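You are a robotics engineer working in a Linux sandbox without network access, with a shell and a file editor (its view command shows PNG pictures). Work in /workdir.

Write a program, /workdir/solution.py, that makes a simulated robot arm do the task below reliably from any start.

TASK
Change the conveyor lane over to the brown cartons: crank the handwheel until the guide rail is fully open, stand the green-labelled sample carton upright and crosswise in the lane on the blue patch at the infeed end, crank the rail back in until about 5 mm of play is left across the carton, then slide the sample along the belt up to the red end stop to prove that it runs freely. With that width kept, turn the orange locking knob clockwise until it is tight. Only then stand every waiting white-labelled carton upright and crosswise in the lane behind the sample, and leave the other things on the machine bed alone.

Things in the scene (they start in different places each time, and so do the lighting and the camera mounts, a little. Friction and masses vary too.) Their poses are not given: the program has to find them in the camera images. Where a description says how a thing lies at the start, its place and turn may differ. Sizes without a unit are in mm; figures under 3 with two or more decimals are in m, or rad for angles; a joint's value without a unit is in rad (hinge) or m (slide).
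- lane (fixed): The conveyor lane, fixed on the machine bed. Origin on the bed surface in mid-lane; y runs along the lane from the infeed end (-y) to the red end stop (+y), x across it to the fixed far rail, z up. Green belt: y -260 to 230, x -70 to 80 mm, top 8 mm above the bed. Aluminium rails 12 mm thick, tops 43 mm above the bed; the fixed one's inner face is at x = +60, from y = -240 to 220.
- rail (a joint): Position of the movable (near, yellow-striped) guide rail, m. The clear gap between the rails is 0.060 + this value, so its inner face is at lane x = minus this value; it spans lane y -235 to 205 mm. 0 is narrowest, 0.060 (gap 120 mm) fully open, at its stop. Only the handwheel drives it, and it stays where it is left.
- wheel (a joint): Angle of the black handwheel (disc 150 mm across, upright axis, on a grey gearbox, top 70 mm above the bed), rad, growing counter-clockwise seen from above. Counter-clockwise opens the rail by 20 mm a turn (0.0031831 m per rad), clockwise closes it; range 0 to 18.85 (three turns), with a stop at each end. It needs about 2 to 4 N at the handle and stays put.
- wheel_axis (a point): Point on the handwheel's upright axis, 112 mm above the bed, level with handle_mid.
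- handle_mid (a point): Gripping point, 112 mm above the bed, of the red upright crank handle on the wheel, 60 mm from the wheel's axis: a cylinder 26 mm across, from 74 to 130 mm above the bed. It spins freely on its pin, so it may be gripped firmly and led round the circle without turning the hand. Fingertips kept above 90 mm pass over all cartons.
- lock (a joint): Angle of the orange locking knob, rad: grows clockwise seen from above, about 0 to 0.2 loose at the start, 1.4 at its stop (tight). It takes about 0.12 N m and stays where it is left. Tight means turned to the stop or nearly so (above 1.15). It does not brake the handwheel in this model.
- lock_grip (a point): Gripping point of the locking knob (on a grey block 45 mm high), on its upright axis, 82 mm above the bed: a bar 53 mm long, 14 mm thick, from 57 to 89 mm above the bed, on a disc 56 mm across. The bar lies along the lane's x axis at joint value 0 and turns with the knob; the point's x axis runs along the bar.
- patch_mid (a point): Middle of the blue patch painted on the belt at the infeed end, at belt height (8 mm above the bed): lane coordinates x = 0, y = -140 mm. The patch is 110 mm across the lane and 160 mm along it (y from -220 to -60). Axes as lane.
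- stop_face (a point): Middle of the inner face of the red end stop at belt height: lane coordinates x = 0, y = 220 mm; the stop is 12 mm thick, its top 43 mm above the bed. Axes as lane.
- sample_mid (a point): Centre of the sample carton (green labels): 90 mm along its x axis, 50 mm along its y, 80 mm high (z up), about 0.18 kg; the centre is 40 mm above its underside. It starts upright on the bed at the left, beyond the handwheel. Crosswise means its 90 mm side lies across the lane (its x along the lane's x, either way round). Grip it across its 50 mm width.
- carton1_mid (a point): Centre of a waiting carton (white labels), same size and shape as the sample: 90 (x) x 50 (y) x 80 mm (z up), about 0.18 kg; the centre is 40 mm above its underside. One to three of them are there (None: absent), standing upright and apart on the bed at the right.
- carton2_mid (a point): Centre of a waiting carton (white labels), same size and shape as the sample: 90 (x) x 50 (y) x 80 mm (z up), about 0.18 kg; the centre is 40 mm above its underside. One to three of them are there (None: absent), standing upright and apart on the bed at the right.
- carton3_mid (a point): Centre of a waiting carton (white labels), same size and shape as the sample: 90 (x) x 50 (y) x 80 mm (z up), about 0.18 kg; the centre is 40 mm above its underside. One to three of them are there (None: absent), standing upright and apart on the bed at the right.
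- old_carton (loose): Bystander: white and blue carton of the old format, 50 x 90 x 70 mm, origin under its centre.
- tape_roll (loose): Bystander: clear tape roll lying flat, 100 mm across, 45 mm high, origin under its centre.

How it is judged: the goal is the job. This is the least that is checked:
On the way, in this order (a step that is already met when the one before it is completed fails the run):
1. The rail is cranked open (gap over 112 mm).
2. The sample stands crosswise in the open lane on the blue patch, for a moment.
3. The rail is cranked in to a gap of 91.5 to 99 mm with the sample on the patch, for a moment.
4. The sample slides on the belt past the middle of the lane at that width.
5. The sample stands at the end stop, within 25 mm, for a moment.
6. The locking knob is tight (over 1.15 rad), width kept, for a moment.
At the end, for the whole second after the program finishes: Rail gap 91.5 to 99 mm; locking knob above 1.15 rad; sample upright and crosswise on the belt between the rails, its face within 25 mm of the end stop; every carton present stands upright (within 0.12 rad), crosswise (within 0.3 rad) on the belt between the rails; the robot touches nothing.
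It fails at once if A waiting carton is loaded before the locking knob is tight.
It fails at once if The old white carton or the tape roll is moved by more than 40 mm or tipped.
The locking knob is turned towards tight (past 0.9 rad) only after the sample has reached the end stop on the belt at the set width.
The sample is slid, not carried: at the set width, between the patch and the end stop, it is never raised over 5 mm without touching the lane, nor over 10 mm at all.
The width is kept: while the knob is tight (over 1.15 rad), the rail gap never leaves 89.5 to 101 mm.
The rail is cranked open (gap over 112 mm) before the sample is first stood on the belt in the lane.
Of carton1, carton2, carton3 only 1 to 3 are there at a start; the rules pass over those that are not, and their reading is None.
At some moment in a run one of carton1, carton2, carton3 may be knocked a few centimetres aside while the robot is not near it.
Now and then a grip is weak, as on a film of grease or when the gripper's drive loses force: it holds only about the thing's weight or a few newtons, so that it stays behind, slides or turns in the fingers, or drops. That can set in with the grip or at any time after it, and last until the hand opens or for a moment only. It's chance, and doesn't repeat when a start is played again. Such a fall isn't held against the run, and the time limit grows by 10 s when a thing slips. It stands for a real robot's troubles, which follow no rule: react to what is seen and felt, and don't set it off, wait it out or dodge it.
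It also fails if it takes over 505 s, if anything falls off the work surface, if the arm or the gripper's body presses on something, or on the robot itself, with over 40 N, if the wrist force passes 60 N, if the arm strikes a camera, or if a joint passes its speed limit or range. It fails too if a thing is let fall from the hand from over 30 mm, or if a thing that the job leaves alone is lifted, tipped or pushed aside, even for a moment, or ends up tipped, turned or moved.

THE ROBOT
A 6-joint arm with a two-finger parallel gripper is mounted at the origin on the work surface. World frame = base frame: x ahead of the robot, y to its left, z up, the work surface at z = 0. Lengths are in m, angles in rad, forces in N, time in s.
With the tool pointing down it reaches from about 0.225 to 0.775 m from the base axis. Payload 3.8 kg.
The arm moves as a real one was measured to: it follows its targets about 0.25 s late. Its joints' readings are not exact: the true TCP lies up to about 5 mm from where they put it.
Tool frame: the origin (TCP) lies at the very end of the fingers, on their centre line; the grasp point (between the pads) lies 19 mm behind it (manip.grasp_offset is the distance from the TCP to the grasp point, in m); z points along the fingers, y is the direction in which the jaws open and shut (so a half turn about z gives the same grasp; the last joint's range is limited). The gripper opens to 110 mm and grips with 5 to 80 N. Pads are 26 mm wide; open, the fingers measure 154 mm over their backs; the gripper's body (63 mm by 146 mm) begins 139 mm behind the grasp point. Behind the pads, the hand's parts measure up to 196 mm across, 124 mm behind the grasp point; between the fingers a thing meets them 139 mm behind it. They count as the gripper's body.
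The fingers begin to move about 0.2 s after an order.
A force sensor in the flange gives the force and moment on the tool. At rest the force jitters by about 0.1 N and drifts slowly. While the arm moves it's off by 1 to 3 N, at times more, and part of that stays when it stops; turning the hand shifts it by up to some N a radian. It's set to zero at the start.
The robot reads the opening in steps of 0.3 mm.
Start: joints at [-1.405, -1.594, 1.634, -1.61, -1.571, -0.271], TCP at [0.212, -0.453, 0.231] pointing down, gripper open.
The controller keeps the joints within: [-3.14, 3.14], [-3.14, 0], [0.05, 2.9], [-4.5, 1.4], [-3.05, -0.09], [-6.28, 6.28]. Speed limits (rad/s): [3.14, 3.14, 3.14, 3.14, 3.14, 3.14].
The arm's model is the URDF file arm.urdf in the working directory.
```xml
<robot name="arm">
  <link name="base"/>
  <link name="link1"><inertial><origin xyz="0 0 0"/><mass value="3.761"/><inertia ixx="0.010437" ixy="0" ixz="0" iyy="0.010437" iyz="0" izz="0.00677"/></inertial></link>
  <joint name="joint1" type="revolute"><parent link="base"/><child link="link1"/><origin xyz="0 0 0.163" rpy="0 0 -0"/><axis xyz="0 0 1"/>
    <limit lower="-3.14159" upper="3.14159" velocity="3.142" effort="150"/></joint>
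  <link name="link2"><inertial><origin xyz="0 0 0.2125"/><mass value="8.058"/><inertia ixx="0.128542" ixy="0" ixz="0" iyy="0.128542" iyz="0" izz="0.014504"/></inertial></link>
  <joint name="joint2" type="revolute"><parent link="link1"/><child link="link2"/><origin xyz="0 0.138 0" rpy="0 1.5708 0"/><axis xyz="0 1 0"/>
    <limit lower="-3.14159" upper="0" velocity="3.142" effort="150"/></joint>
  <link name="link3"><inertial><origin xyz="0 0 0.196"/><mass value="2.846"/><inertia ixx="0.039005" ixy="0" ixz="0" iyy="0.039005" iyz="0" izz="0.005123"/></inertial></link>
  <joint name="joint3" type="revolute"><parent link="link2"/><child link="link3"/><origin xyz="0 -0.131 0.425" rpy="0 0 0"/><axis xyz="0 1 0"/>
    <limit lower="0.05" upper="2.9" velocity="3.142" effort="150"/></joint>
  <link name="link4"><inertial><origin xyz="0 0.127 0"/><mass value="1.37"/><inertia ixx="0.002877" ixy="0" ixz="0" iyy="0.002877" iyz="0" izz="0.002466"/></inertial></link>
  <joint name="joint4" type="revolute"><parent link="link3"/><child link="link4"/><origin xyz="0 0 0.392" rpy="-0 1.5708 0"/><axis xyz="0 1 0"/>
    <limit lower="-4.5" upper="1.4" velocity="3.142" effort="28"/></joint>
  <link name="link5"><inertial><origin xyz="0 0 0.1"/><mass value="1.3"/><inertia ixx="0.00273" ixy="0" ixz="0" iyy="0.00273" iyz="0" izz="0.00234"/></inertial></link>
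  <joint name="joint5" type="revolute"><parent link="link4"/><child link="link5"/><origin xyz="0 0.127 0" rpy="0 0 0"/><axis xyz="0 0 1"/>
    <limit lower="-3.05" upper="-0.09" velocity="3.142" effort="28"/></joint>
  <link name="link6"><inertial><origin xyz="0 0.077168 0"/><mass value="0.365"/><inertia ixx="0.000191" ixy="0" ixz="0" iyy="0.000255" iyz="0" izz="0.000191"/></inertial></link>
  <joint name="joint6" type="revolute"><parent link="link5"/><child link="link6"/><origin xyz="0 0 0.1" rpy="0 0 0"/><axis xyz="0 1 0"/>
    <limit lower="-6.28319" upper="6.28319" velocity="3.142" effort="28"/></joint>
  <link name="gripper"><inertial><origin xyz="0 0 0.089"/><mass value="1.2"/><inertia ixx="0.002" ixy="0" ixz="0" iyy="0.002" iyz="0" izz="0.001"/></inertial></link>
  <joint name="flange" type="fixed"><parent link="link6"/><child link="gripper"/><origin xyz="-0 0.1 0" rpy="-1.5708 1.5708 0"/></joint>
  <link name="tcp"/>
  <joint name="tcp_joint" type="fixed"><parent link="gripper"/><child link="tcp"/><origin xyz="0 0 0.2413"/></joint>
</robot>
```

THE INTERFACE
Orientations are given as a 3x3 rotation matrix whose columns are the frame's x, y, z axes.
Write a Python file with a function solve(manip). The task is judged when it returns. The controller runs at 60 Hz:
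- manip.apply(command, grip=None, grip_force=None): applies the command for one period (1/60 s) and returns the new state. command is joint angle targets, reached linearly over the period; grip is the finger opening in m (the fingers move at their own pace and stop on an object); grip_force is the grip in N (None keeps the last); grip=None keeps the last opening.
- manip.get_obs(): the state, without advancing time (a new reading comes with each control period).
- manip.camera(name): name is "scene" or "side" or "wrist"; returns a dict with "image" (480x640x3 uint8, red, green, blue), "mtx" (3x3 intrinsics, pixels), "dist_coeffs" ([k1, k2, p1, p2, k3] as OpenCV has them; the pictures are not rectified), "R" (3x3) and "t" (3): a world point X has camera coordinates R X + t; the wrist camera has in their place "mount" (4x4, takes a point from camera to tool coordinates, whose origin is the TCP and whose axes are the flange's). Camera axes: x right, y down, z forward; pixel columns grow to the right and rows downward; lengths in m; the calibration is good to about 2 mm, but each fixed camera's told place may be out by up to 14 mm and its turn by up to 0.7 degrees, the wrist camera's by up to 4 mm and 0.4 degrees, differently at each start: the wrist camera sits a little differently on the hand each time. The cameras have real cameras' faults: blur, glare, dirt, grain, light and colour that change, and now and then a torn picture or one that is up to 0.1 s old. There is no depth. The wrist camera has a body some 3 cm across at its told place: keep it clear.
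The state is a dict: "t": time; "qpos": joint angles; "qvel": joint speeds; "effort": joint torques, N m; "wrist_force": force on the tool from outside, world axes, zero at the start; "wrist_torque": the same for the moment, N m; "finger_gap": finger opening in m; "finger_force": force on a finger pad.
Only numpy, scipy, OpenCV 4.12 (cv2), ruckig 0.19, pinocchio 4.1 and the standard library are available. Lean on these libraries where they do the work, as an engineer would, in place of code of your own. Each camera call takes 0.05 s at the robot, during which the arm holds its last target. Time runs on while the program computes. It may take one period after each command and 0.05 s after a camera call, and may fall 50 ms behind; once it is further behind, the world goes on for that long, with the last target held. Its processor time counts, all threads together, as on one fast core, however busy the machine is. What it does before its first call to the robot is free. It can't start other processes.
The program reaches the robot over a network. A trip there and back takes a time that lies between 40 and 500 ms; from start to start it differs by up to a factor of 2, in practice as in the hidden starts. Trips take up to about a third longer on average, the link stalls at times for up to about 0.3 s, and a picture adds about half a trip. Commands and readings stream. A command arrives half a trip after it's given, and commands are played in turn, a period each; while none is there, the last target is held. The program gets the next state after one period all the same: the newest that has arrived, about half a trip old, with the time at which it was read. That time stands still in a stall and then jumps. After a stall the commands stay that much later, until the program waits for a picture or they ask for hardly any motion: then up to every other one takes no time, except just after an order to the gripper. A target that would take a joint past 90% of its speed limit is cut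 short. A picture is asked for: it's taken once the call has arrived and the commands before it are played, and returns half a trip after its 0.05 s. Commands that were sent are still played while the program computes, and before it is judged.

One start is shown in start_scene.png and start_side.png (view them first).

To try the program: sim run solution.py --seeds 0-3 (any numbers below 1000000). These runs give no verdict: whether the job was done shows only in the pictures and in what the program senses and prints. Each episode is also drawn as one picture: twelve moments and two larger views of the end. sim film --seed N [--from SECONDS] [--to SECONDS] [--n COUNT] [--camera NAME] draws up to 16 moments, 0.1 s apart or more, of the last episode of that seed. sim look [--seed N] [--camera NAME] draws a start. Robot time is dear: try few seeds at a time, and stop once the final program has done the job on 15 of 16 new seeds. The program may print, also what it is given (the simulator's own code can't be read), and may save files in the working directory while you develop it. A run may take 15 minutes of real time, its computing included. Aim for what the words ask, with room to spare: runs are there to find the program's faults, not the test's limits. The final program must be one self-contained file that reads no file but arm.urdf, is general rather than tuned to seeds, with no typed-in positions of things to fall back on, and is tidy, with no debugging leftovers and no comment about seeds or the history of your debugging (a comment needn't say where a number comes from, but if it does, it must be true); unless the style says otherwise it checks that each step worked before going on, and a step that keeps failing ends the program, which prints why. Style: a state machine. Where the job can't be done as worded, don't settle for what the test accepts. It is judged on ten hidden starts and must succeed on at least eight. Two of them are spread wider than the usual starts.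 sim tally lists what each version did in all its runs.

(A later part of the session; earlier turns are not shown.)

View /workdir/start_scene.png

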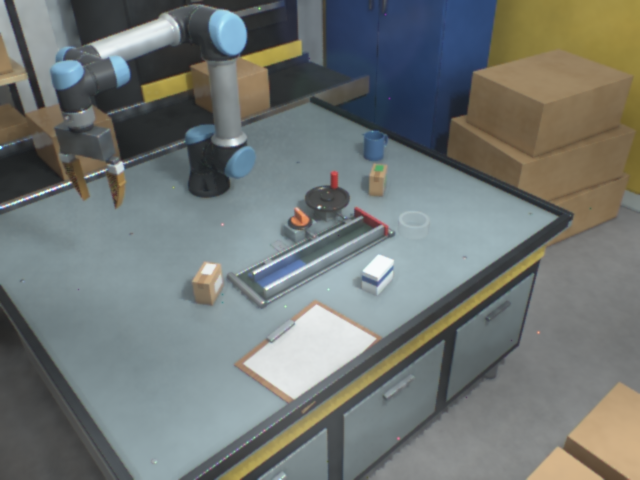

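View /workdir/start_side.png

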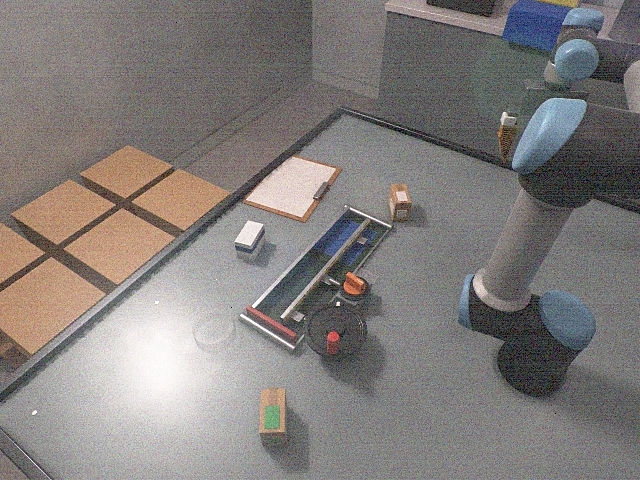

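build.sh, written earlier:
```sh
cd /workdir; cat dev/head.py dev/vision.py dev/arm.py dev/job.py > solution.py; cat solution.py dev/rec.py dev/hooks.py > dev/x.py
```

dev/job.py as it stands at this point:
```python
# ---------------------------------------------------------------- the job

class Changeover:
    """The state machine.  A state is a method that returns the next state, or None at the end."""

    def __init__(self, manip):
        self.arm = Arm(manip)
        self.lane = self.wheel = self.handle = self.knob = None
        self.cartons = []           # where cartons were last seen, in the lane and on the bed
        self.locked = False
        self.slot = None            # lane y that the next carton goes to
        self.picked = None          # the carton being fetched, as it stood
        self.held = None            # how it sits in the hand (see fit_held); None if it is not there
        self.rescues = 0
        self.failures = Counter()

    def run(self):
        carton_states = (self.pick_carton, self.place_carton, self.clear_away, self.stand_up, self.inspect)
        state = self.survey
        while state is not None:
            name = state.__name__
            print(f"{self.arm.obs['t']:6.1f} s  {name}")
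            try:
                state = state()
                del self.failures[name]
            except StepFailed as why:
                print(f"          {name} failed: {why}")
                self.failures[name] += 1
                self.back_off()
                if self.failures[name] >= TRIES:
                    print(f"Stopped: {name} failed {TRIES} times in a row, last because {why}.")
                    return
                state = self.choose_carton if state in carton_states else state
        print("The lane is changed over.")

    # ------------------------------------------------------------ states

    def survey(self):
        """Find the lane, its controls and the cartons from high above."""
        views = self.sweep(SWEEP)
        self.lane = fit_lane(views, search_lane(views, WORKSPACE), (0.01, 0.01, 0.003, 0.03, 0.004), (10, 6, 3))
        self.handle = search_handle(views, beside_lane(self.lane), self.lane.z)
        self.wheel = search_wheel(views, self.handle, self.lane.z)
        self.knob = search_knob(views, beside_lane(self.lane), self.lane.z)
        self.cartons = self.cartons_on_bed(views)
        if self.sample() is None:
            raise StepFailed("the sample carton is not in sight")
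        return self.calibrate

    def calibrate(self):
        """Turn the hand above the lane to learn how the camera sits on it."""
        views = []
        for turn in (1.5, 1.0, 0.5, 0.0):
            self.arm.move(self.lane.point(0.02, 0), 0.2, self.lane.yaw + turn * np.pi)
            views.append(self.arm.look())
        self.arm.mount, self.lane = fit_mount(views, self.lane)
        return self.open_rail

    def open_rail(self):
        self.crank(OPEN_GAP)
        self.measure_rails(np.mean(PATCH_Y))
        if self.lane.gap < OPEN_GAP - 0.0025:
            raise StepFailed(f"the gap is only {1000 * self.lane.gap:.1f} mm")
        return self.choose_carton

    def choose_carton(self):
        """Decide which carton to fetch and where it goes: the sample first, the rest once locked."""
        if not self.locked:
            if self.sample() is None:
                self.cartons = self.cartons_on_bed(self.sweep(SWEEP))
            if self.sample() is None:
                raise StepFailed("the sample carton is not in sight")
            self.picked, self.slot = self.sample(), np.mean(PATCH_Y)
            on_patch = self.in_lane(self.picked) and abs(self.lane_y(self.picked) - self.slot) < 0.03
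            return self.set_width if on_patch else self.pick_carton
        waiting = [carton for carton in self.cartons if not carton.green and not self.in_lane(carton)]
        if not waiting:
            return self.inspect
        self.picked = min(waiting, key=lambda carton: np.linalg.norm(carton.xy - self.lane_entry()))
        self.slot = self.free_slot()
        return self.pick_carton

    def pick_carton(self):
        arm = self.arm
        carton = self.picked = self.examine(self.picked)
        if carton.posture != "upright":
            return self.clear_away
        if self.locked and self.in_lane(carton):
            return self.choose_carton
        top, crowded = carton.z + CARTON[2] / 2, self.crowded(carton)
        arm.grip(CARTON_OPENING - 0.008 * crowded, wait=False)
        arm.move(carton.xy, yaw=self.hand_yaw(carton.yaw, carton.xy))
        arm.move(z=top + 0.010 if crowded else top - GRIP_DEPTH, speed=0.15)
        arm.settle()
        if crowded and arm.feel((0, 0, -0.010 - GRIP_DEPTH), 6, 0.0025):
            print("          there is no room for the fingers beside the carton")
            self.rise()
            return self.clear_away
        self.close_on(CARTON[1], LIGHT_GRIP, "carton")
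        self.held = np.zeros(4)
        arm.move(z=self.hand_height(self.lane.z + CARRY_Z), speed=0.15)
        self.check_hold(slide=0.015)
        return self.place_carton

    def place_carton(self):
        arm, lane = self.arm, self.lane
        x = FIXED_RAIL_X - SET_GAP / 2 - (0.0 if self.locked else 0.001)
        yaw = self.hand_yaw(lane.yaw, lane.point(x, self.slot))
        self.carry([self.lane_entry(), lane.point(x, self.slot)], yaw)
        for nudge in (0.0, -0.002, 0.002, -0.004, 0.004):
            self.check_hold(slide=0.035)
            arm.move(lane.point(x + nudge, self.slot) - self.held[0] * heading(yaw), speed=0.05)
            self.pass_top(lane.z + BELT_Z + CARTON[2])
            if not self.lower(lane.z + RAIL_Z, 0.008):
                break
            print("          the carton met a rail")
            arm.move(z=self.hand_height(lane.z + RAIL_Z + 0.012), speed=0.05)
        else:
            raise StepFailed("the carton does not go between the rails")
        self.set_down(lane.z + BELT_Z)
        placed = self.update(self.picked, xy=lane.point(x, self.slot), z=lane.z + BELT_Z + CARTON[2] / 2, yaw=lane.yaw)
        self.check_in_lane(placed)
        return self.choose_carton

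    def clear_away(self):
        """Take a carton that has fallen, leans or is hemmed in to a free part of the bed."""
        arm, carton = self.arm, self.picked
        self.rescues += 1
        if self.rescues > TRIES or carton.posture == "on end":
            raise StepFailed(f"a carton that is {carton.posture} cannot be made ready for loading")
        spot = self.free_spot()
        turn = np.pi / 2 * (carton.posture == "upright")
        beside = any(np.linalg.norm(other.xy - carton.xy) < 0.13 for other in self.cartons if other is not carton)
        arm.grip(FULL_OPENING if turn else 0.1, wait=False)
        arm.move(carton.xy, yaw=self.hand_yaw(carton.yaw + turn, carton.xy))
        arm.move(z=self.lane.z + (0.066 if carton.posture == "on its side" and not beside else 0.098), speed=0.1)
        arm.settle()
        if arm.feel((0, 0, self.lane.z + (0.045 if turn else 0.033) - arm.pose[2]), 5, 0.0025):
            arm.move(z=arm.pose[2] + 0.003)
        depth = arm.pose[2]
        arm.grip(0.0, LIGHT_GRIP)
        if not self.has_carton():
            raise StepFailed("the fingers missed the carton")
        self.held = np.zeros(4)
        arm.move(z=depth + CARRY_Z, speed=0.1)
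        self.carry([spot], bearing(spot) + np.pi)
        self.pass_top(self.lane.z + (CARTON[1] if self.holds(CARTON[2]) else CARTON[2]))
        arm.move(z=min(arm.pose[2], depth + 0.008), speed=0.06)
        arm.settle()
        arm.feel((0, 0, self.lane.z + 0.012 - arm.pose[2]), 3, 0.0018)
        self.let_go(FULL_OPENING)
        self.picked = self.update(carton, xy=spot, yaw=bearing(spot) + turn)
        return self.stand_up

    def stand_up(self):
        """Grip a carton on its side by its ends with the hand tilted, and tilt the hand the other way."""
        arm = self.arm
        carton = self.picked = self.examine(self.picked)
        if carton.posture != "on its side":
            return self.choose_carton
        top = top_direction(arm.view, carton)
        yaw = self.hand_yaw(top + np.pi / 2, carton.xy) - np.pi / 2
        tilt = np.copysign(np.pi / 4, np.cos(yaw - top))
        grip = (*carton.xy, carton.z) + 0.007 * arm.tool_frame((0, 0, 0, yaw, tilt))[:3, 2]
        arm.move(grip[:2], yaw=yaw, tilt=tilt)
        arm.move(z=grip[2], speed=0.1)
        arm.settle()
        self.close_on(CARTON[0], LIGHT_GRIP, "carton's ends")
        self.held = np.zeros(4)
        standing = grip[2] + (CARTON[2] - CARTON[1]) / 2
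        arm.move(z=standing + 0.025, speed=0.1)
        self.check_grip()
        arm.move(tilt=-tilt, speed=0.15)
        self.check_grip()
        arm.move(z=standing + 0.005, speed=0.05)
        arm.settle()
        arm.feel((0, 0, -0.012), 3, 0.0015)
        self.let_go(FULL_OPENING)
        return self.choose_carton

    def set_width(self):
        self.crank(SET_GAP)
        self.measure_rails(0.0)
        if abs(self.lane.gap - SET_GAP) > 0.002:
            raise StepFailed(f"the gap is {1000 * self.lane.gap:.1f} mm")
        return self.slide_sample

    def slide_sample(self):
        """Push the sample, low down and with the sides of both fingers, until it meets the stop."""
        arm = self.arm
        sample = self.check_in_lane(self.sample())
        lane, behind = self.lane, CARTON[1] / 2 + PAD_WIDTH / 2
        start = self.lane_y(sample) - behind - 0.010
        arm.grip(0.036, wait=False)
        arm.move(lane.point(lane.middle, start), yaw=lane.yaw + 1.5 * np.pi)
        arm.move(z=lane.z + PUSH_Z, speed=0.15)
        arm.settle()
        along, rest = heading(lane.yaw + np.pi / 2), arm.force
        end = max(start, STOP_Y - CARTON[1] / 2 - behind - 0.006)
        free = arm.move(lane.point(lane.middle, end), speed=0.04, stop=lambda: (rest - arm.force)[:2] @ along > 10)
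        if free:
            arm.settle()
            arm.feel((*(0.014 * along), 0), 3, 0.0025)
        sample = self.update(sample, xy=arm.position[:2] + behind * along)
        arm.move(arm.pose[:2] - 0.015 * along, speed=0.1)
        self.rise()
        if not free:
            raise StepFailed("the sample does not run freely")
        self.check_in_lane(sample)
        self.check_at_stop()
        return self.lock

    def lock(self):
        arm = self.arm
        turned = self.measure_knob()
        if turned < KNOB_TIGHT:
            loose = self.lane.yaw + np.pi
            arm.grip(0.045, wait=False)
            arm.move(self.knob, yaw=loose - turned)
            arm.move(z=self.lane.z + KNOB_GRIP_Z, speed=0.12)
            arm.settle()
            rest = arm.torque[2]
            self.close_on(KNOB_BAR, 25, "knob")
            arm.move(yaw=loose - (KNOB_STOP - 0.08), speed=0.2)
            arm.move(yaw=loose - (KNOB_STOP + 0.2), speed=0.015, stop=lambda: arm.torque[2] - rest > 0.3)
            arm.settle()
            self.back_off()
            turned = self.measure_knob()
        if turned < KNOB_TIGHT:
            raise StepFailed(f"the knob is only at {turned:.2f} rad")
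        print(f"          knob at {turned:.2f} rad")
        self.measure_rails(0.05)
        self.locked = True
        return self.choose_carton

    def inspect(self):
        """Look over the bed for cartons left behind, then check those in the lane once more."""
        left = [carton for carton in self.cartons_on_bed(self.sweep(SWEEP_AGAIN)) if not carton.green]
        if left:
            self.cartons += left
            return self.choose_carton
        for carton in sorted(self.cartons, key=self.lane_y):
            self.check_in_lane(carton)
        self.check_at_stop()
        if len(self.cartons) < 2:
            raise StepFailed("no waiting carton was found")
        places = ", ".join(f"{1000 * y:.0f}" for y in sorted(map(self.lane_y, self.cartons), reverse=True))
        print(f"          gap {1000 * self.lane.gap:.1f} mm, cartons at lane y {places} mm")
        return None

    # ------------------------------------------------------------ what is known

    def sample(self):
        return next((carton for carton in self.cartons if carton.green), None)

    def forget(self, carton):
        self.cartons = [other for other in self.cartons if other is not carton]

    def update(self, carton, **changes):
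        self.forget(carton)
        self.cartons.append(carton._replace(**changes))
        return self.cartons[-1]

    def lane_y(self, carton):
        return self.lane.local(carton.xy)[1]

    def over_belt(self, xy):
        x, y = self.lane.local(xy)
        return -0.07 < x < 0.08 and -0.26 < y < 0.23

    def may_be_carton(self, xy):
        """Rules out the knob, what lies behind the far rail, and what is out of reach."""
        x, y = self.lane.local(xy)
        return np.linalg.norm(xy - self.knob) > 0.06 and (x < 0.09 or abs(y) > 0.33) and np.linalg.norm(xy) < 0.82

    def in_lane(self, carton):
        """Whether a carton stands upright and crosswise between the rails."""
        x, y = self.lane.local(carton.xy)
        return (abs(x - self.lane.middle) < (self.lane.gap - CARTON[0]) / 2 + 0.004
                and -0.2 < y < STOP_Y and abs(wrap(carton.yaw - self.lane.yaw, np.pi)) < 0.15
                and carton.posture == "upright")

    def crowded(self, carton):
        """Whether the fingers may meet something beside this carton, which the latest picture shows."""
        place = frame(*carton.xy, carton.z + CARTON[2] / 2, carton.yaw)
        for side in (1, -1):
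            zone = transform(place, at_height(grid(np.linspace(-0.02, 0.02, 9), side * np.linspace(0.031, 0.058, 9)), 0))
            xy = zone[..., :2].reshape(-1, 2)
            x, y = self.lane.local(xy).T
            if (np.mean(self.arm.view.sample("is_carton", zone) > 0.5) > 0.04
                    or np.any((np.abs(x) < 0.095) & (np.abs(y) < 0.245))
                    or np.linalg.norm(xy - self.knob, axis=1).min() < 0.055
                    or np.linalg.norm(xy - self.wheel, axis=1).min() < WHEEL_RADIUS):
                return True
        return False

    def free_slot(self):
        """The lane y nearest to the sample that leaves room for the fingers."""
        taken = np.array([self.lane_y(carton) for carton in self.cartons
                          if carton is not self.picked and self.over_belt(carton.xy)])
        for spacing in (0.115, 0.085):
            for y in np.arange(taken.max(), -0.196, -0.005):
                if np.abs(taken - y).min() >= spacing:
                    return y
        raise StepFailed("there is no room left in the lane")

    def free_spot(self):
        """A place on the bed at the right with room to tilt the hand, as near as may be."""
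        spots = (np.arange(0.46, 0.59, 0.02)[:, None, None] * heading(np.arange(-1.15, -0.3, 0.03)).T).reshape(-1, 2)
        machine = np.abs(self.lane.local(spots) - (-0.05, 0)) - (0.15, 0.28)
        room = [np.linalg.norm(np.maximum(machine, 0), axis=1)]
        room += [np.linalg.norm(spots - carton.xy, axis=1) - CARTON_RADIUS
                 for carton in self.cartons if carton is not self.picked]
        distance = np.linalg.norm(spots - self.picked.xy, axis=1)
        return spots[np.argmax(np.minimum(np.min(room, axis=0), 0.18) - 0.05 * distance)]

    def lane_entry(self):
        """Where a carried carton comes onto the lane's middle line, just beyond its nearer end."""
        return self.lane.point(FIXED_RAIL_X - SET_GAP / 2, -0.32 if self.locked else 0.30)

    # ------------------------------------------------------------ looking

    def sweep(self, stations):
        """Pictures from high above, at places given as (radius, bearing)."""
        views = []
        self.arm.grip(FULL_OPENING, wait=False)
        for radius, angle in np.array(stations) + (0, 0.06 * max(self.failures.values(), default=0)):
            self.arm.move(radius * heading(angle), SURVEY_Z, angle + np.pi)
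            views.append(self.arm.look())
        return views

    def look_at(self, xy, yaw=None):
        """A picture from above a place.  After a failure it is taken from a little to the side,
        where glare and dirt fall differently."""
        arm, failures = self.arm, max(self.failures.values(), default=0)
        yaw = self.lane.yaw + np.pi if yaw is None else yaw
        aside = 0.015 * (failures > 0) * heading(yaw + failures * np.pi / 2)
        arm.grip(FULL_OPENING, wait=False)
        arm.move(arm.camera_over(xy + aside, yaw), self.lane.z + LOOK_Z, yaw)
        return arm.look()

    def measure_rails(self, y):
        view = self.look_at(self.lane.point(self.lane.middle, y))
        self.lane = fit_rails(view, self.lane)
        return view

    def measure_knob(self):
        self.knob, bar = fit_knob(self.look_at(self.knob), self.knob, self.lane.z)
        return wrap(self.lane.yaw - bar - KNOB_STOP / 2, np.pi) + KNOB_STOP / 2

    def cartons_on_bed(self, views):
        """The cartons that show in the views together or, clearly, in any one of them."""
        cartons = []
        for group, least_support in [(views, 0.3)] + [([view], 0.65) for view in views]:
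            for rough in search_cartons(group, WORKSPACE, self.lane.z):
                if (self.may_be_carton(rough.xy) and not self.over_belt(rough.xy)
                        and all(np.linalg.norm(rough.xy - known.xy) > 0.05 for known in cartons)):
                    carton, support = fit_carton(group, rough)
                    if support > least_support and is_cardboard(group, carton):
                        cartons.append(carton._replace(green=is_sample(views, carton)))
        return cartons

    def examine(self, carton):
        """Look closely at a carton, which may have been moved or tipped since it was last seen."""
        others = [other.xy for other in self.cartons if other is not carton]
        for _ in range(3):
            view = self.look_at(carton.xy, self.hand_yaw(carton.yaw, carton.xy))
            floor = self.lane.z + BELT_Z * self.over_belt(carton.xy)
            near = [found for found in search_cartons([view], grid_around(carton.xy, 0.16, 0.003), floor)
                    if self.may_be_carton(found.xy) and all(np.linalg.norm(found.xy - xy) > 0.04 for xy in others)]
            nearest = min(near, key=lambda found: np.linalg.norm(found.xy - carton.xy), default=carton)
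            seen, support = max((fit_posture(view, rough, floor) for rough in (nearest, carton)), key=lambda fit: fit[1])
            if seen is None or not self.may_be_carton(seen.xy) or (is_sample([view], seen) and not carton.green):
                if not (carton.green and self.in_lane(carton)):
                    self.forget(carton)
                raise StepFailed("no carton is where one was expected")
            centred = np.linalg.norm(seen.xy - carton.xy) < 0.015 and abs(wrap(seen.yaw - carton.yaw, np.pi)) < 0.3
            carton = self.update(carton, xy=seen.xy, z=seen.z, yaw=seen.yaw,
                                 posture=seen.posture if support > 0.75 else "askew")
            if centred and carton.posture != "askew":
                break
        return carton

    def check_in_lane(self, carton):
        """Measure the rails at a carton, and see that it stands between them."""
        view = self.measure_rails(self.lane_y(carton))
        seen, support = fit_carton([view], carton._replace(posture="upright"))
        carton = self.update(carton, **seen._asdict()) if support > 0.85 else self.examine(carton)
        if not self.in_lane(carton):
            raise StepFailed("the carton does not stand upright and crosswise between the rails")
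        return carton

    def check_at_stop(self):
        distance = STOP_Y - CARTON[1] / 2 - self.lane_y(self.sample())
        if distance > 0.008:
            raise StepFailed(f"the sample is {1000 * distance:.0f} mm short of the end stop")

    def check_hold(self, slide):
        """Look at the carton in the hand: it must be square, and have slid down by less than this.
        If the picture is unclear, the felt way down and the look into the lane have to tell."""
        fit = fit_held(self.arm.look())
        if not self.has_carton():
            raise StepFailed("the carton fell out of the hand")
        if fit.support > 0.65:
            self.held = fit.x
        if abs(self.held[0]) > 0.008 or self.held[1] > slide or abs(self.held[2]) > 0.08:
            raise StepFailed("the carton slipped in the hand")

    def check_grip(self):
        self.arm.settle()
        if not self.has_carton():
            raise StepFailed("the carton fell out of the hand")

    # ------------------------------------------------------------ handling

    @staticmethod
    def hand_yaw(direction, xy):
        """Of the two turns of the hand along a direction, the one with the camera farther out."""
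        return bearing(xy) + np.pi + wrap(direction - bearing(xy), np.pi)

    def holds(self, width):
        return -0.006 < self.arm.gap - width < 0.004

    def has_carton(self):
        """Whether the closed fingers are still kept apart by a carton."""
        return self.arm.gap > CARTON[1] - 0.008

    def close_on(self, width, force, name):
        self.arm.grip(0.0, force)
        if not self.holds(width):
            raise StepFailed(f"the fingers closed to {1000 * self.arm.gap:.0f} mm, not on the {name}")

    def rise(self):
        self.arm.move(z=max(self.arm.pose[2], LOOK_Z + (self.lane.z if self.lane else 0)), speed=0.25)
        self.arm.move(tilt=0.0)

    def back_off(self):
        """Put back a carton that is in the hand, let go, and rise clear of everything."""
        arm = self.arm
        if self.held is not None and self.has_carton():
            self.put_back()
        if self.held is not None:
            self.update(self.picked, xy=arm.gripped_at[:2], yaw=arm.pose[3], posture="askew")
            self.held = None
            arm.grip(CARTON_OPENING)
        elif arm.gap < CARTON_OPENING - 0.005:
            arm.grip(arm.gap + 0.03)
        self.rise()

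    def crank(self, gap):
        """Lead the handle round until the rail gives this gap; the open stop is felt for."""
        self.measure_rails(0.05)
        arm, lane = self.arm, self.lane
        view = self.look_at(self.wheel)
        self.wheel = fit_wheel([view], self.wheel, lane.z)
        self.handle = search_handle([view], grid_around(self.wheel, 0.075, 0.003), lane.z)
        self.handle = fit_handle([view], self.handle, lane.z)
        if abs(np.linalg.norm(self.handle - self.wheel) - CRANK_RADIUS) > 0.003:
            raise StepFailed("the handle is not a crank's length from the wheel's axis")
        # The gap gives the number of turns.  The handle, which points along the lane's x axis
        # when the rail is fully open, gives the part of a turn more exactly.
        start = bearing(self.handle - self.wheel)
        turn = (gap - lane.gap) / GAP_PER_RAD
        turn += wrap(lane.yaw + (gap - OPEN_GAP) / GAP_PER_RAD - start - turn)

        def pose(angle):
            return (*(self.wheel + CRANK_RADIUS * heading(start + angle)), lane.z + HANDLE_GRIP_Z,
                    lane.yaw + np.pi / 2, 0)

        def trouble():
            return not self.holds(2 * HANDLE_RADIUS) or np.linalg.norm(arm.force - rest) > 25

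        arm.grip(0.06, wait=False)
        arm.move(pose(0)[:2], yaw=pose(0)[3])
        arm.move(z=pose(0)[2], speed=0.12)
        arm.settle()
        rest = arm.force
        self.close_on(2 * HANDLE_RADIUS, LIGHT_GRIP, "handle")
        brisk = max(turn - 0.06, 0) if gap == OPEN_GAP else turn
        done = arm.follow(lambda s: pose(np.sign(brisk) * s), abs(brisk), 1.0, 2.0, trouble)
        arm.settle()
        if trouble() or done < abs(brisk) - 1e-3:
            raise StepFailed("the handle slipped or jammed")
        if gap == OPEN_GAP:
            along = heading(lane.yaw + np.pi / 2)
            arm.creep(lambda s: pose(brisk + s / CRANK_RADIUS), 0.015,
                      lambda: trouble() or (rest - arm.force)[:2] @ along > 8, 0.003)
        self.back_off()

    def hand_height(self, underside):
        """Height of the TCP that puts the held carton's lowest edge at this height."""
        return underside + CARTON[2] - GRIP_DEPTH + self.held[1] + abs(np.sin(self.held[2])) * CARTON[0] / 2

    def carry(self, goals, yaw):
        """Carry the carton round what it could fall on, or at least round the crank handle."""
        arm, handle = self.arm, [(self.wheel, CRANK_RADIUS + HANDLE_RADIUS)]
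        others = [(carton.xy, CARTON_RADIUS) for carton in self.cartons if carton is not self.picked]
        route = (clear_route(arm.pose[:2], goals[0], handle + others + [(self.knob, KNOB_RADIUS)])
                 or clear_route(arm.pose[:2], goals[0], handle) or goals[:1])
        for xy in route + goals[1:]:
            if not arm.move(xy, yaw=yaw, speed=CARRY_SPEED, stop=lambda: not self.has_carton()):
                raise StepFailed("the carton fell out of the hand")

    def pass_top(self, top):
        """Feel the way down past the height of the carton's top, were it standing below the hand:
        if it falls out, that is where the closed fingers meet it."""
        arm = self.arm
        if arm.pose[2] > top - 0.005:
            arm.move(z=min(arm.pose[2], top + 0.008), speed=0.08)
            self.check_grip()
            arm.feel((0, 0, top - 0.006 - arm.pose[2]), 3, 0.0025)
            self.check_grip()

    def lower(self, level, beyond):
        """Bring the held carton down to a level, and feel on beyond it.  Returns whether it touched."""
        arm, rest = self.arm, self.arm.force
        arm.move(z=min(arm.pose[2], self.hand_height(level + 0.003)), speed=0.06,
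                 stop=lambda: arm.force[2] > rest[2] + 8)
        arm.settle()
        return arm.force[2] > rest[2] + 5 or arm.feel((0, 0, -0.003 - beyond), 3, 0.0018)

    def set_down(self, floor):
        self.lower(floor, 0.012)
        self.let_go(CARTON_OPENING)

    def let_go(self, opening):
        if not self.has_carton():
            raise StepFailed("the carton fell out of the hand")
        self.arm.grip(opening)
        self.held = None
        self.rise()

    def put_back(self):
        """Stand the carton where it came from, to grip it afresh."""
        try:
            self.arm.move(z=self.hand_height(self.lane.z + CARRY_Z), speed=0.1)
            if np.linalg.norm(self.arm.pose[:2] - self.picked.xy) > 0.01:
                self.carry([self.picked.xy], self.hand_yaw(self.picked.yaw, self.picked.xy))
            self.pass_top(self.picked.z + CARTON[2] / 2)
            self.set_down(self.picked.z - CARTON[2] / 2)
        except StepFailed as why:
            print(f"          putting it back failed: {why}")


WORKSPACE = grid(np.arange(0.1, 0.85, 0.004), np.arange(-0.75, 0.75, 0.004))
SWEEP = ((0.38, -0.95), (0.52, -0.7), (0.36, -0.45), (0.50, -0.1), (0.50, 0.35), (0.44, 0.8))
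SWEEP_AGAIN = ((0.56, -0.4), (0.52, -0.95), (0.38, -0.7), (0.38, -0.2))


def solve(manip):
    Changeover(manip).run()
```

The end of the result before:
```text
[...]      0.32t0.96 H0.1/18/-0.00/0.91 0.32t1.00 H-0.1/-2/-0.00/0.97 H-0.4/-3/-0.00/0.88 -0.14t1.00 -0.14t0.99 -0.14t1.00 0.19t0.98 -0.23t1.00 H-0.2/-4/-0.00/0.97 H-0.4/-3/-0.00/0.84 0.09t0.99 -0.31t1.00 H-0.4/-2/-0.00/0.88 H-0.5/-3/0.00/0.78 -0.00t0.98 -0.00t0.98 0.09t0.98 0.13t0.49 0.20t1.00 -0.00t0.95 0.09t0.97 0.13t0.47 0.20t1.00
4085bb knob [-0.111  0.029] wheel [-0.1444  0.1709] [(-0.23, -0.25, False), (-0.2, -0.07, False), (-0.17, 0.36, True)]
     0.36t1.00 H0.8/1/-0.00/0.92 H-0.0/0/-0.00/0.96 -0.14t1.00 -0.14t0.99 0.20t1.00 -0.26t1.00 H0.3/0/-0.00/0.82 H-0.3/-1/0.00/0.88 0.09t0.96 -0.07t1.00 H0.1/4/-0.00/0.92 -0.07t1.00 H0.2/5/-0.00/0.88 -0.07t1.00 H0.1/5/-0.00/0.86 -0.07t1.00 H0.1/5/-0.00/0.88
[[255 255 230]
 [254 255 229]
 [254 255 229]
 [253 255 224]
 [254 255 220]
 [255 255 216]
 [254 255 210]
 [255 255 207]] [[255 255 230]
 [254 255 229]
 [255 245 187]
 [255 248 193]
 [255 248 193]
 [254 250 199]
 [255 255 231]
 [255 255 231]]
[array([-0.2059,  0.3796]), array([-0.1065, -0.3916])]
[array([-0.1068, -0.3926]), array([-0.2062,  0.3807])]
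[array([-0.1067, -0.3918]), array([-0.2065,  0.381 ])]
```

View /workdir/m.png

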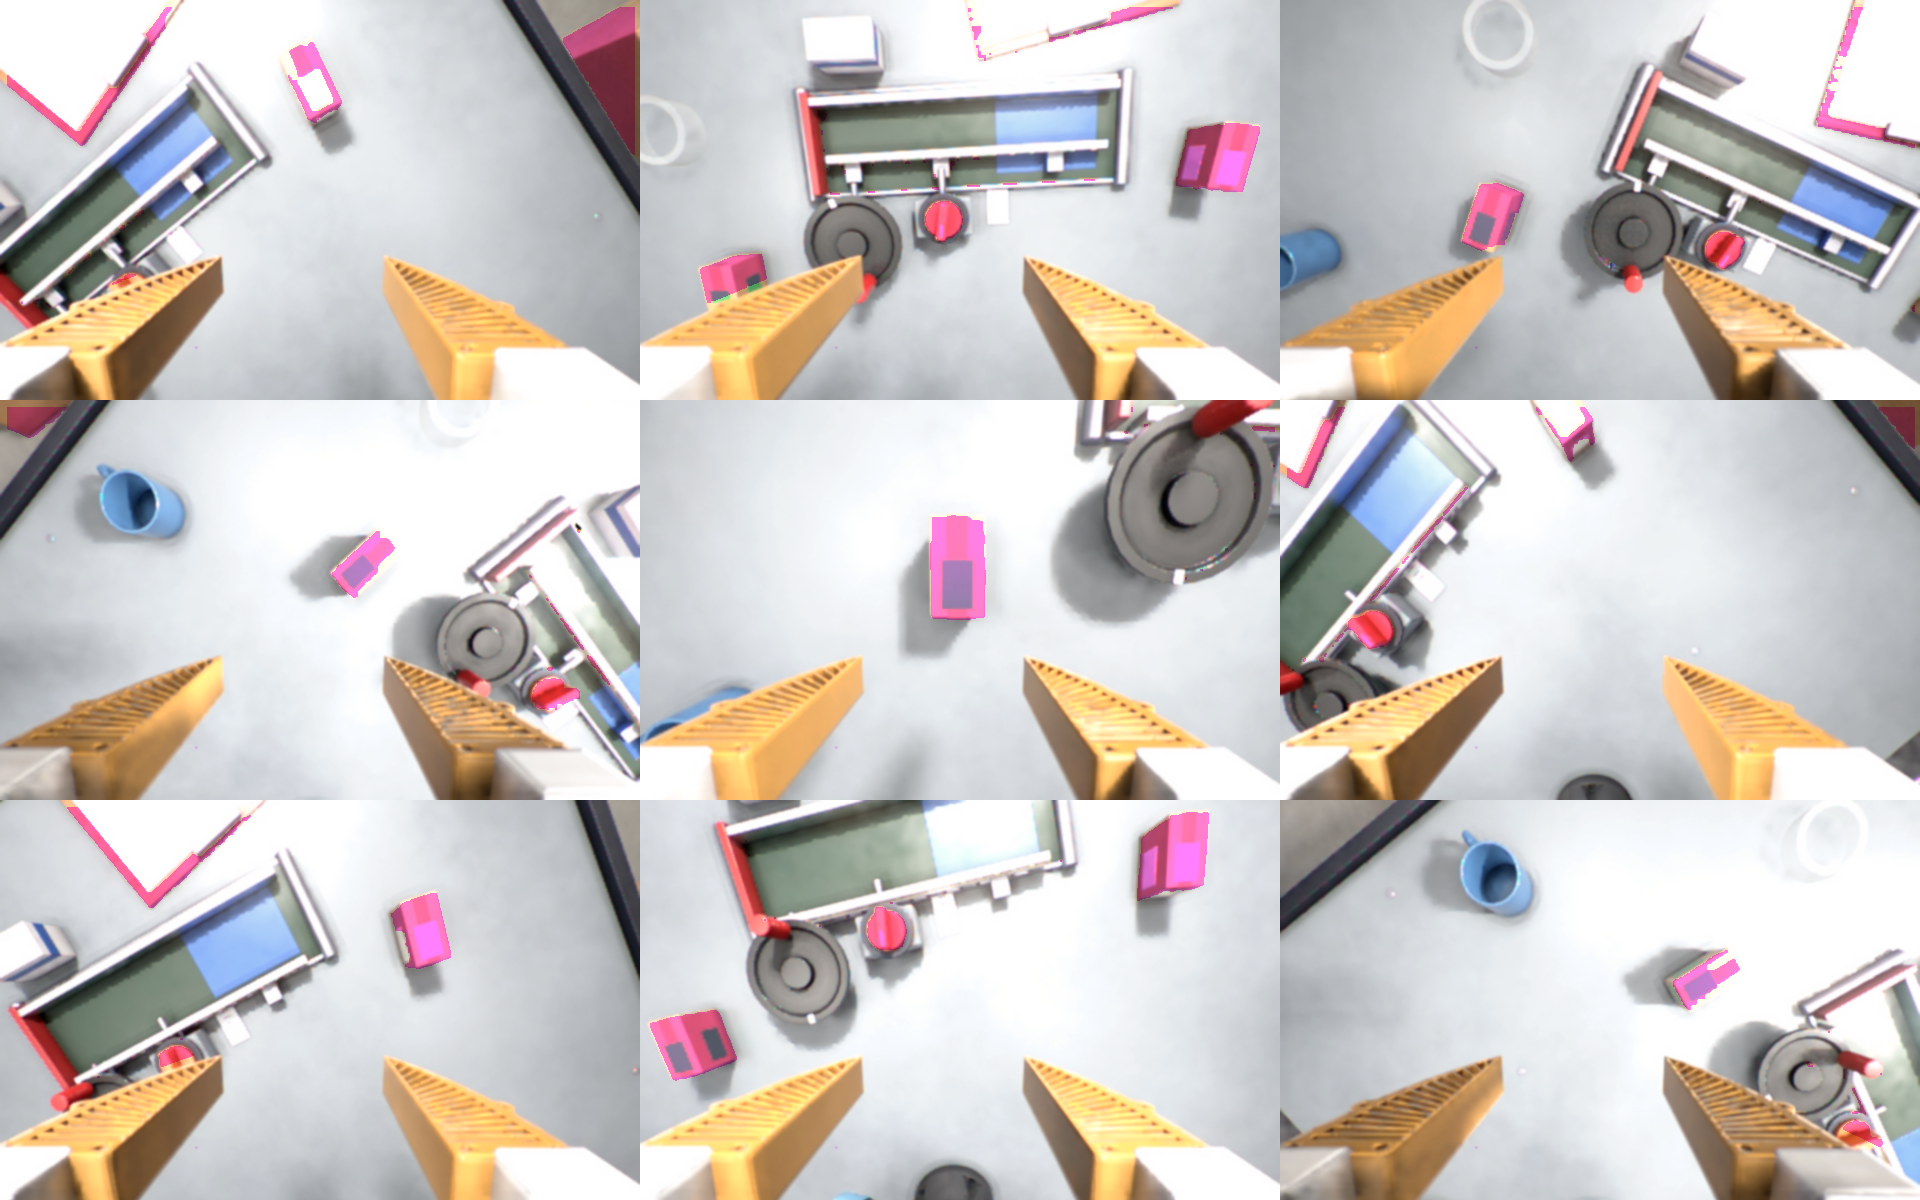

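```bash
cd /workdir; python3 - <<'E'
def sub(s,a,b):
    assert s.count(a)==1,(s.count(a),a); return s.replace(a,b)
j=open('dev/job.py').read()
a=j.index("    def examine"); b=j.index("    def check_in_lane")
j=j[:a]+'''    def examine(self, carton):
        """Look closely at a carton, which may have been moved or tipped since it was last seen.
        What is unclear from straight above is looked at from either side too."""
        asides, ever_seen = [0.0, 0.1, -0.1], False
        for _ in range(4):
            yaw = self.hand_yaw(carton.yaw, carton.xy)
            seen, support = self.recognise(self.look_at(carton.xy + asides[0] * heading(yaw + np.pi / 2), yaw), carton)
            centred = True
            if seen is not None:
                centred = np.linalg.norm(seen.xy - carton.xy) < 0.015 and abs(wrap(seen.yaw - yaw, np.pi)) < 0.3
                if support > 0.75 or not ever_seen or not asides[0]:
                    carton = self.update(carton, xy=seen.xy, z=seen.z, yaw=seen.yaw,
                                         posture=seen.posture if support > 0.75 else "askew")
                ever_seen = True
            if centred and (support > 0.75 or len(asides) == 1):
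                break
            if centred or (asides[0] and support <= 0.75):
                asides = asides[1:] or asides
        if not ever_seen:
            if not self.in_lane(carton):
                self.forget(carton)
            raise StepFailed("no carton is where one was expected")
        return carton

    def recognise(self, view, carton):
        """This carton as the picture shows it near its last place, or None, and the support for that."""
        floor = self.lane.z + BELT_Z * self.over_belt(carton.xy)
        near = [found for found in search_cartons([view], grid_around(carton.xy, 0.16, 0.003), floor)
                if self.may_be_carton(found.xy) and all(np.linalg.norm(found.xy - other.xy) > 0.04
                                                        for other in self.cartons if other is not carton)]
        nearest = min(near, key=lambda found: np.linalg.norm(found.xy - carton.xy), default=carton)
        seen, support = max((fit_posture(view, rough, floor) for rough in (nearest, carton)), key=lambda fit: fit[1])
        if seen is None or not self.may_be_carton(seen.xy) or (is_sample([view], seen) and not carton.green):
            return None, 0.0
        return seen, support

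'''+j[b:]
# simpler control flow for examine
a=j.index("        asides, ever_seen"); b=j.index("    def recognise")
j=j[:a]+'''        best = 0.0
        for aside in (0.0, 0.0, 0.1, -0.1):
            yaw = self.hand_yaw(carton.yaw, carton.xy)
            seen, support = self.recognise(self.look_at(carton.xy + aside * heading(yaw + np.pi / 2), yaw), carton)
            if support > 0.75 or (seen is not None and not (aside and best)):
                centred = np.linalg.norm(seen.xy - carton.xy) < 0.015 and abs(wrap(seen.yaw - yaw, np.pi)) < 0.3
                carton, best = self.update(carton, xy=seen.xy, z=seen.z, yaw=seen.yaw,
                                           posture=seen.posture if support > 0.75 else "askew"), support
                if support > 0.75 and (centred or aside):
                    break
        if not best:
            if not self.in_lane(carton):
                self.forget(carton)
            raise StepFailed("no carton is where one was expected")
        return carton

'''+j[b:]
j=sub(j,"aside = 0.015 * (failures > 0) * heading(yaw + failures * np.pi / 2)","aside = 0.018 * failures * heading(yaw + (failures + 0.5) * np.pi)")
j=sub(j,"self.check_hold(slide=0.015)",'self.check_hold(slide=0.035 if self.failures["pick_carton"] else 0.015)')
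open('dev/job.py','w').write(j)
E
sh dev/build.sh; cat > dev/faults.py <<'E'

# ---- development only: forced faults
_cnt=Counter()
_follow=Arm.follow
def follow(self,path,length,speed,acc,stop=None):
    crank=acc==2.0
    if crank: _cnt['crank']+=1
    if crank and _cnt['crank']==3-2*(MODE[0]%2)-(0 if MODE[0]%2 else 1):
        st=self.step; n=[0]
        def step(pose=None,**g):
            n[0]+=1
            if n[0]==200: print('   HANDLE LET GO'); g=dict(grip=.06)
            if n[0]==260: g=dict(grip=0.)
            st(pose,**g)
        self.step=step
        try: return _follow(self,path,length,speed,acc,stop)
        finally: self.step=st
    return _follow(self,path,length,speed,acc,stop)
Arm.follow=follow
_close=Changeover.close_on
def close_on(self,w,f,name):
    _close(self,w,f,name)
    if name=='knob' and not _cnt['knob']: _cnt['knob']=1; print('   KNOB LET GO'); self.arm.grip(.036)
Changeover.close_on=close_on
_pick=Changeover.pick_carton
def pick_carton(self):
    if self.locked and MODE[0]%2 and not _cnt['hem']:
        _cnt['hem']=1; print('   HEMMED'); self.picked=self.examine(self.picked); return self.clear_away
    return _pick(self)
Changeover.pick_carton=pick_carton
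_carry=Changeover.carry
def carry(self,goals,yaw):
    _carry(self,goals,yaw)
    if self.locked and len(goals)==2 and not MODE[0]%2 and not _cnt['rail']:
        _cnt['rail']=1; print('   DROP ON RAIL'); a=self.arm
        a.move(a.pose[:2]+MODE[1]*heading(self.lane.yaw),z=a.pose[2]-.035); a.grip(.058); a.move(z=a.pose[2]+.06); a.grip(0.); 
Changeover.carry=carry
E
(cat dev/x.py dev/faults.py; echo "MODE=[1,0]") > dev/xa.py; (cat dev/x.py dev/faults.py; echo "MODE=[0,-.012]") > dev/xb.py;  (cat dev/x.py dev/faults.py; echo "MODE=[0,.007]") > dev/xc.py
sim run dev/xa.py --seeds 23 > l_a.txt; sim run dev/xb.py --seeds 12 > l_b.txt; sim run dev/xc.py --seeds 3 > l_c.txt; cat l_a.txt l_b.txt l_c.txt | grep -v -E "choose_carton|check_in|check_hold" | cut -c1-160
```

```text
seed 23: ran (290.04 s, 5.02 s of it while the program computed)
  peaks (forces smoothed over 0.04 s; joint_speed as a share of its limit): {'wrist_N': 18.43, 'joint_speed': 0.58}
  printed:
       0.0 s  survey
                . cartons_on_bed [(array([-0.2082,  0.3772]), True), (array([-0.0452, -0.3843]), False)]
      13.7 s  calibrate
      26.8 s  open_rail
                . measure_rails [ 0.6067 -0.0709  0.0068 -0.0461  0.0709]
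       HANDLE LET GO
              open_rail failed: the handle slipped or jammed
      45.7 s  open_rail
                . measure_rails [ 0.6069 -0.0709  0.0068 -0.0464  0.0805]
                . measure_rails [ 0.6069 -0.0709  0.0068 -0.0463  0.1196]
      75.8 s  pick_carton
                . examine (array([-0.2102,  0.3796]), 0.0412, 'upright')
                . crowded False
      86.1 s  place_carton
                . measure_rails [ 0.6065 -0.0708  0.0068 -0.0486  0.1195]
     110.9 s  set_width
                . measure_rails [ 0.6064 -0.0708  0.0068 -0.0482  0.1195]
                . measure_rails [ 0.6065 -0.0708  0.0068 -0.0475  0.0954]
     134.5 s  slide_sample
                . measure_rails [ 0.607  -0.0709  0.0068 -0.0487  0.0953]
                . measure_rails [ 0.6061 -0.0708  0.0068 -0.0501  0.0957]
     157.5 s  lock
                . measure_knob (np.float64(0.181), array([-0.1149,  0.0293]))
       KNOB LET GO
                . measure_knob (np.float64(0.646), array([-0.1151,  0.0299]))
              lock failed: the knob is only at 0.65 rad
     172.8 s  lock
                . measure_knob (np.float64(0.661), array([-0.115 ,  0.0299]))
                . measure_knob (np.float64(1.396), array([-0.1148,  0.0296]))
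              knob at 1.40 rad
                . measure_rails [ 0.607  -0.0709  0.0068 -0.0491  0.0957]
     190.7 s  pick_carton
       HEMMED
                . examine (array([-0.1089, -0.3913]), 0.0402, 'upright')
     196.0 s  clear_away
     231.5 s  stand_up
                . examine (array([-0.287 , -0.4408]), 0.0392, 'upright')
     234.4 s  pick_carton
                . examine (array([-0.2868, -0.4409]), 0.0387, 'upright')
                . crowded False
     243.0 s  place_carton
                . measure_rails [ 0.6064 -0.0708  0.0068 -0.0495  0.0955]
     273.6 s  inspect
                . cartons_on_bed []
                . measure_rails [ 0.6073 -0.0709  0.0068 -0.0488  0.0955]
                . measure_rails [ 0.6066 -0.0708  0.0068 -0.049   0.096 ]
              gap 96.0 mm, cartons at lane y 195, 80 mm
    The lane is changed over.
    saved data/r_941619.pkl
seed 23 drawn, picture: /workdir/pics/film_28_23.png
1 run
seed 12: ran (417.33 s, 8.93 s of it while the program computed)
  peaks (forces smoothed over 0.04 s; joint_speed as a share of its limit): {'wrist_N': 23.82, 'joint_speed': 0.57}
  printed:
       0.0 s  survey
                . cartons_on_bed [(array([-0.147 ,  0.3458]), True), (array([-0.1249, -0.4063]), False)]
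      15.1 s  calibrate
      29.2 s  open_rail
                . measure_rails [ 0.6083 -0.0748  0.0066 -0.0379  0.0666]
                . measure_rails [ 0.6085 -0.0748  0.0066 -0.0386  0.1194]
      66.8 s  pick_carton
                . examine (array([-0.1482,  0.3451]), 0.0395, 'upright')
                . crowded False
      77.7 s  place_carton
                . measure_rails [ 0.6081 -0.0748  0.0066 -0.0404  0.1192]
     107.5 s  set_width
                . measure_rails [ 0.608  -0.0748  0.0066 -0.0401  0.1193]
       HANDLE LET GO
              set_width failed: the handle slipped or jammed
     125.4 s  set_width
                . measure_rails [ 0.6084 -0.0748  0.0066 -0.037   0.1098]
                . measure_rails [ 0.6082 -0.0748  0.0066 -0.0384  0.0947]
     147.9 s  slide_sample
                . measure_rails [ 0.6087 -0.0749  0.0066 -0.0401  0.0951]
                . measure_rails [ 0.6076 -0.0748  0.0066 -0.0409  0.0948]
     172.4 s  lock
                . measure_knob (np.float64(0.041), array([-0.1144,  0.0295]))
       KNOB LET GO
                . measure_knob (np.float64(0.941), array([-0.1144,  0.0298]))
              lock failed: the knob is only at 0.94 rad
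     193.5 s  lock
                . measure_knob (np.float64(0.941), array([-0.1143,  0.0297]))
                . measure_knob (np.float64(1.406), array([-0.1144,  0.0298]))
              knob at 1.41 rad
                . measure_rails [ 0.6084 -0.0748  0.0066 -0.0397  0.0947]
     213.2 s  pick_carton
                . examine (array([-0.1041, -0.3721]), 0.0389, 'upright')
                . crowded False
     226.5 s  place_carton
       DROP ON RAIL
              place_carton failed: the carton fell out of the hand
     238.0 s  pick_carton
                . examine (array([0.0228, 0.0792]), 0.0524, 'upright')
                . crowded True
              pick_carton failed: the carton slipped in the hand
     286.9 s  pick_carton
                . examine (array([0.027 , 0.0779]), 0.0513, 'on end')
     288.9 s  clear_away
              clear_away failed: a carton that is on end cannot be made ready for loading
     288.9 s  pick_carton
                . examine (array([0.0274, 0.0792]), 0.0535, 'on end')
     291.1 s  clear_away
              clear_away failed: a carton that is on end cannot be made ready for loading
     291.1 s  pick_carton
                . examine (array([0.0275, 0.0795]), 0.0545, 'on end')
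     293.6 s  clear_away
              clear_away failed: a carton that is on end cannot be made ready for loading
     293.6 s  pick_carton
                . examine (array([0.0225, 0.0725]), 0.0513, 'askew')
     304.3 s  clear_away
     356.6 s  stand_up
                . examine (array([-0.3926, -0.3037]), 0.0371, 'upright')
     361.1 s  pick_carton
                . examine (array([-0.3921, -0.304 ]), 0.039, 'upright')
                . crowded False
     370.7 s  place_carton
                . measure_rails [ 0.6078 -0.0748  0.0066 -0.039   0.095 ]
     399.0 s  inspect
                . cartons_on_bed []
                . measure_rails [ 0.6084 -0.0748  0.0066 -0.0397  0.0947]
                . measure_rails [ 0.608  -0.0748  0.0066 -0.0397  0.0952]
              gap 95.2 mm, cartons at lane y 195, 80 mm
    The lane is changed over.
    saved data/r_5951ed.pkl
seed 12 drawn, picture: /workdir/pics/film_29_12.png
1 run
seed 3: ran (347.65 s, 7.17 s of it while the program computed)
  peaks (forces smoothed over 0.04 s; joint_speed as a share of its limit): {'wrist_N': 19.57, 'joint_speed': 0.6}
  printed:
       0.0 s  survey
                . cartons_on_bed [(array([-0.0452,  0.3611]), True), (array([ 0.0026, -0.4212]), False)]
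      14.0 s  calibrate
      27.0 s  open_rail
                . measure_rails [0.5851 0.039  0.006  0.0103 0.0634]
                . measure_rails [0.5851 0.039  0.006  0.0095 0.1195]
      64.2 s  pick_carton
                . examine (array([-0.047 ,  0.3622]), 0.0382, 'upright')
                . crowded False
              pick_carton failed: the carton fell out of the hand
      76.2 s  pick_carton
                . examine (array([-0.0488,  0.3609]), 0.0377, 'upright')
                . crowded False
      85.2 s  place_carton
                . measure_rails [0.5844 0.0389 0.006  0.0089 0.1192]
     112.9 s  set_width
                . measure_rails [0.5846 0.039  0.006  0.0098 0.1194]
       HANDLE LET GO
              set_width failed: the handle slipped or jammed
     129.8 s  set_width
                . measure_rails [0.5849 0.039  0.006  0.0114 0.11  ]
                . measure_rails [0.5851 0.039  0.006  0.014  0.0949]
     151.0 s  slide_sample
                . measure_rails [0.585  0.039  0.006  0.0098 0.0948]
                . measure_rails [0.5846 0.039  0.006  0.0078 0.0953]
     174.4 s  lock
                . measure_knob (np.float64(0.089), array([-0.115 ,  0.0294]))
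       KNOB LET GO
                . measure_knob (np.float64(0.914), array([-0.1148,  0.0299]))
              lock failed: the knob is only at 0.91 rad
     194.5 s  lock
                . measure_knob (np.float64(0.914), array([-0.1146,  0.0298]))
                . measure_knob (np.float64(1.409), array([-0.1148,  0.0297]))
              knob at 1.41 rad
                . measure_rails [0.5853 0.039  0.006  0.0091 0.0951]
     213.0 s  pick_carton
                . examine (array([-0.0469, -0.4247]), 0.039, 'upright')
                . crowded False
     225.5 s  place_carton
       DROP ON RAIL
              place_carton failed: the carton fell out of the hand
     238.0 s  pick_carton
                . examine (array([-0.003 ,  0.0792]), 0.0536, 'askew')
     247.5 s  clear_away
     291.9 s  stand_up
                . examine (array([-0.162 , -0.4946]), 0.0372, 'upright')
     296.1 s  pick_carton
                . examine (array([-0.1622, -0.4946]), 0.0379, 'upright')
                . crowded False
     304.9 s  place_carton
                . measure_rails [0.5847 0.039  0.006  0.0094 0.0955]
     330.4 s  inspect
                . cartons_on_bed []
                . measure_rails [0.5853 0.039  0.006  0.0095 0.095 ]
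                . measure_rails [0.585  0.039  0.006  0.0093 0.0954]
              gap 95.4 mm, cartons at lane y 195, 80 mm
    The lane is changed over.
    saved data/r_8c8b9c.pkl
seed 3 drawn, picture: /workdir/pics/film_30_3.png
1 run
```

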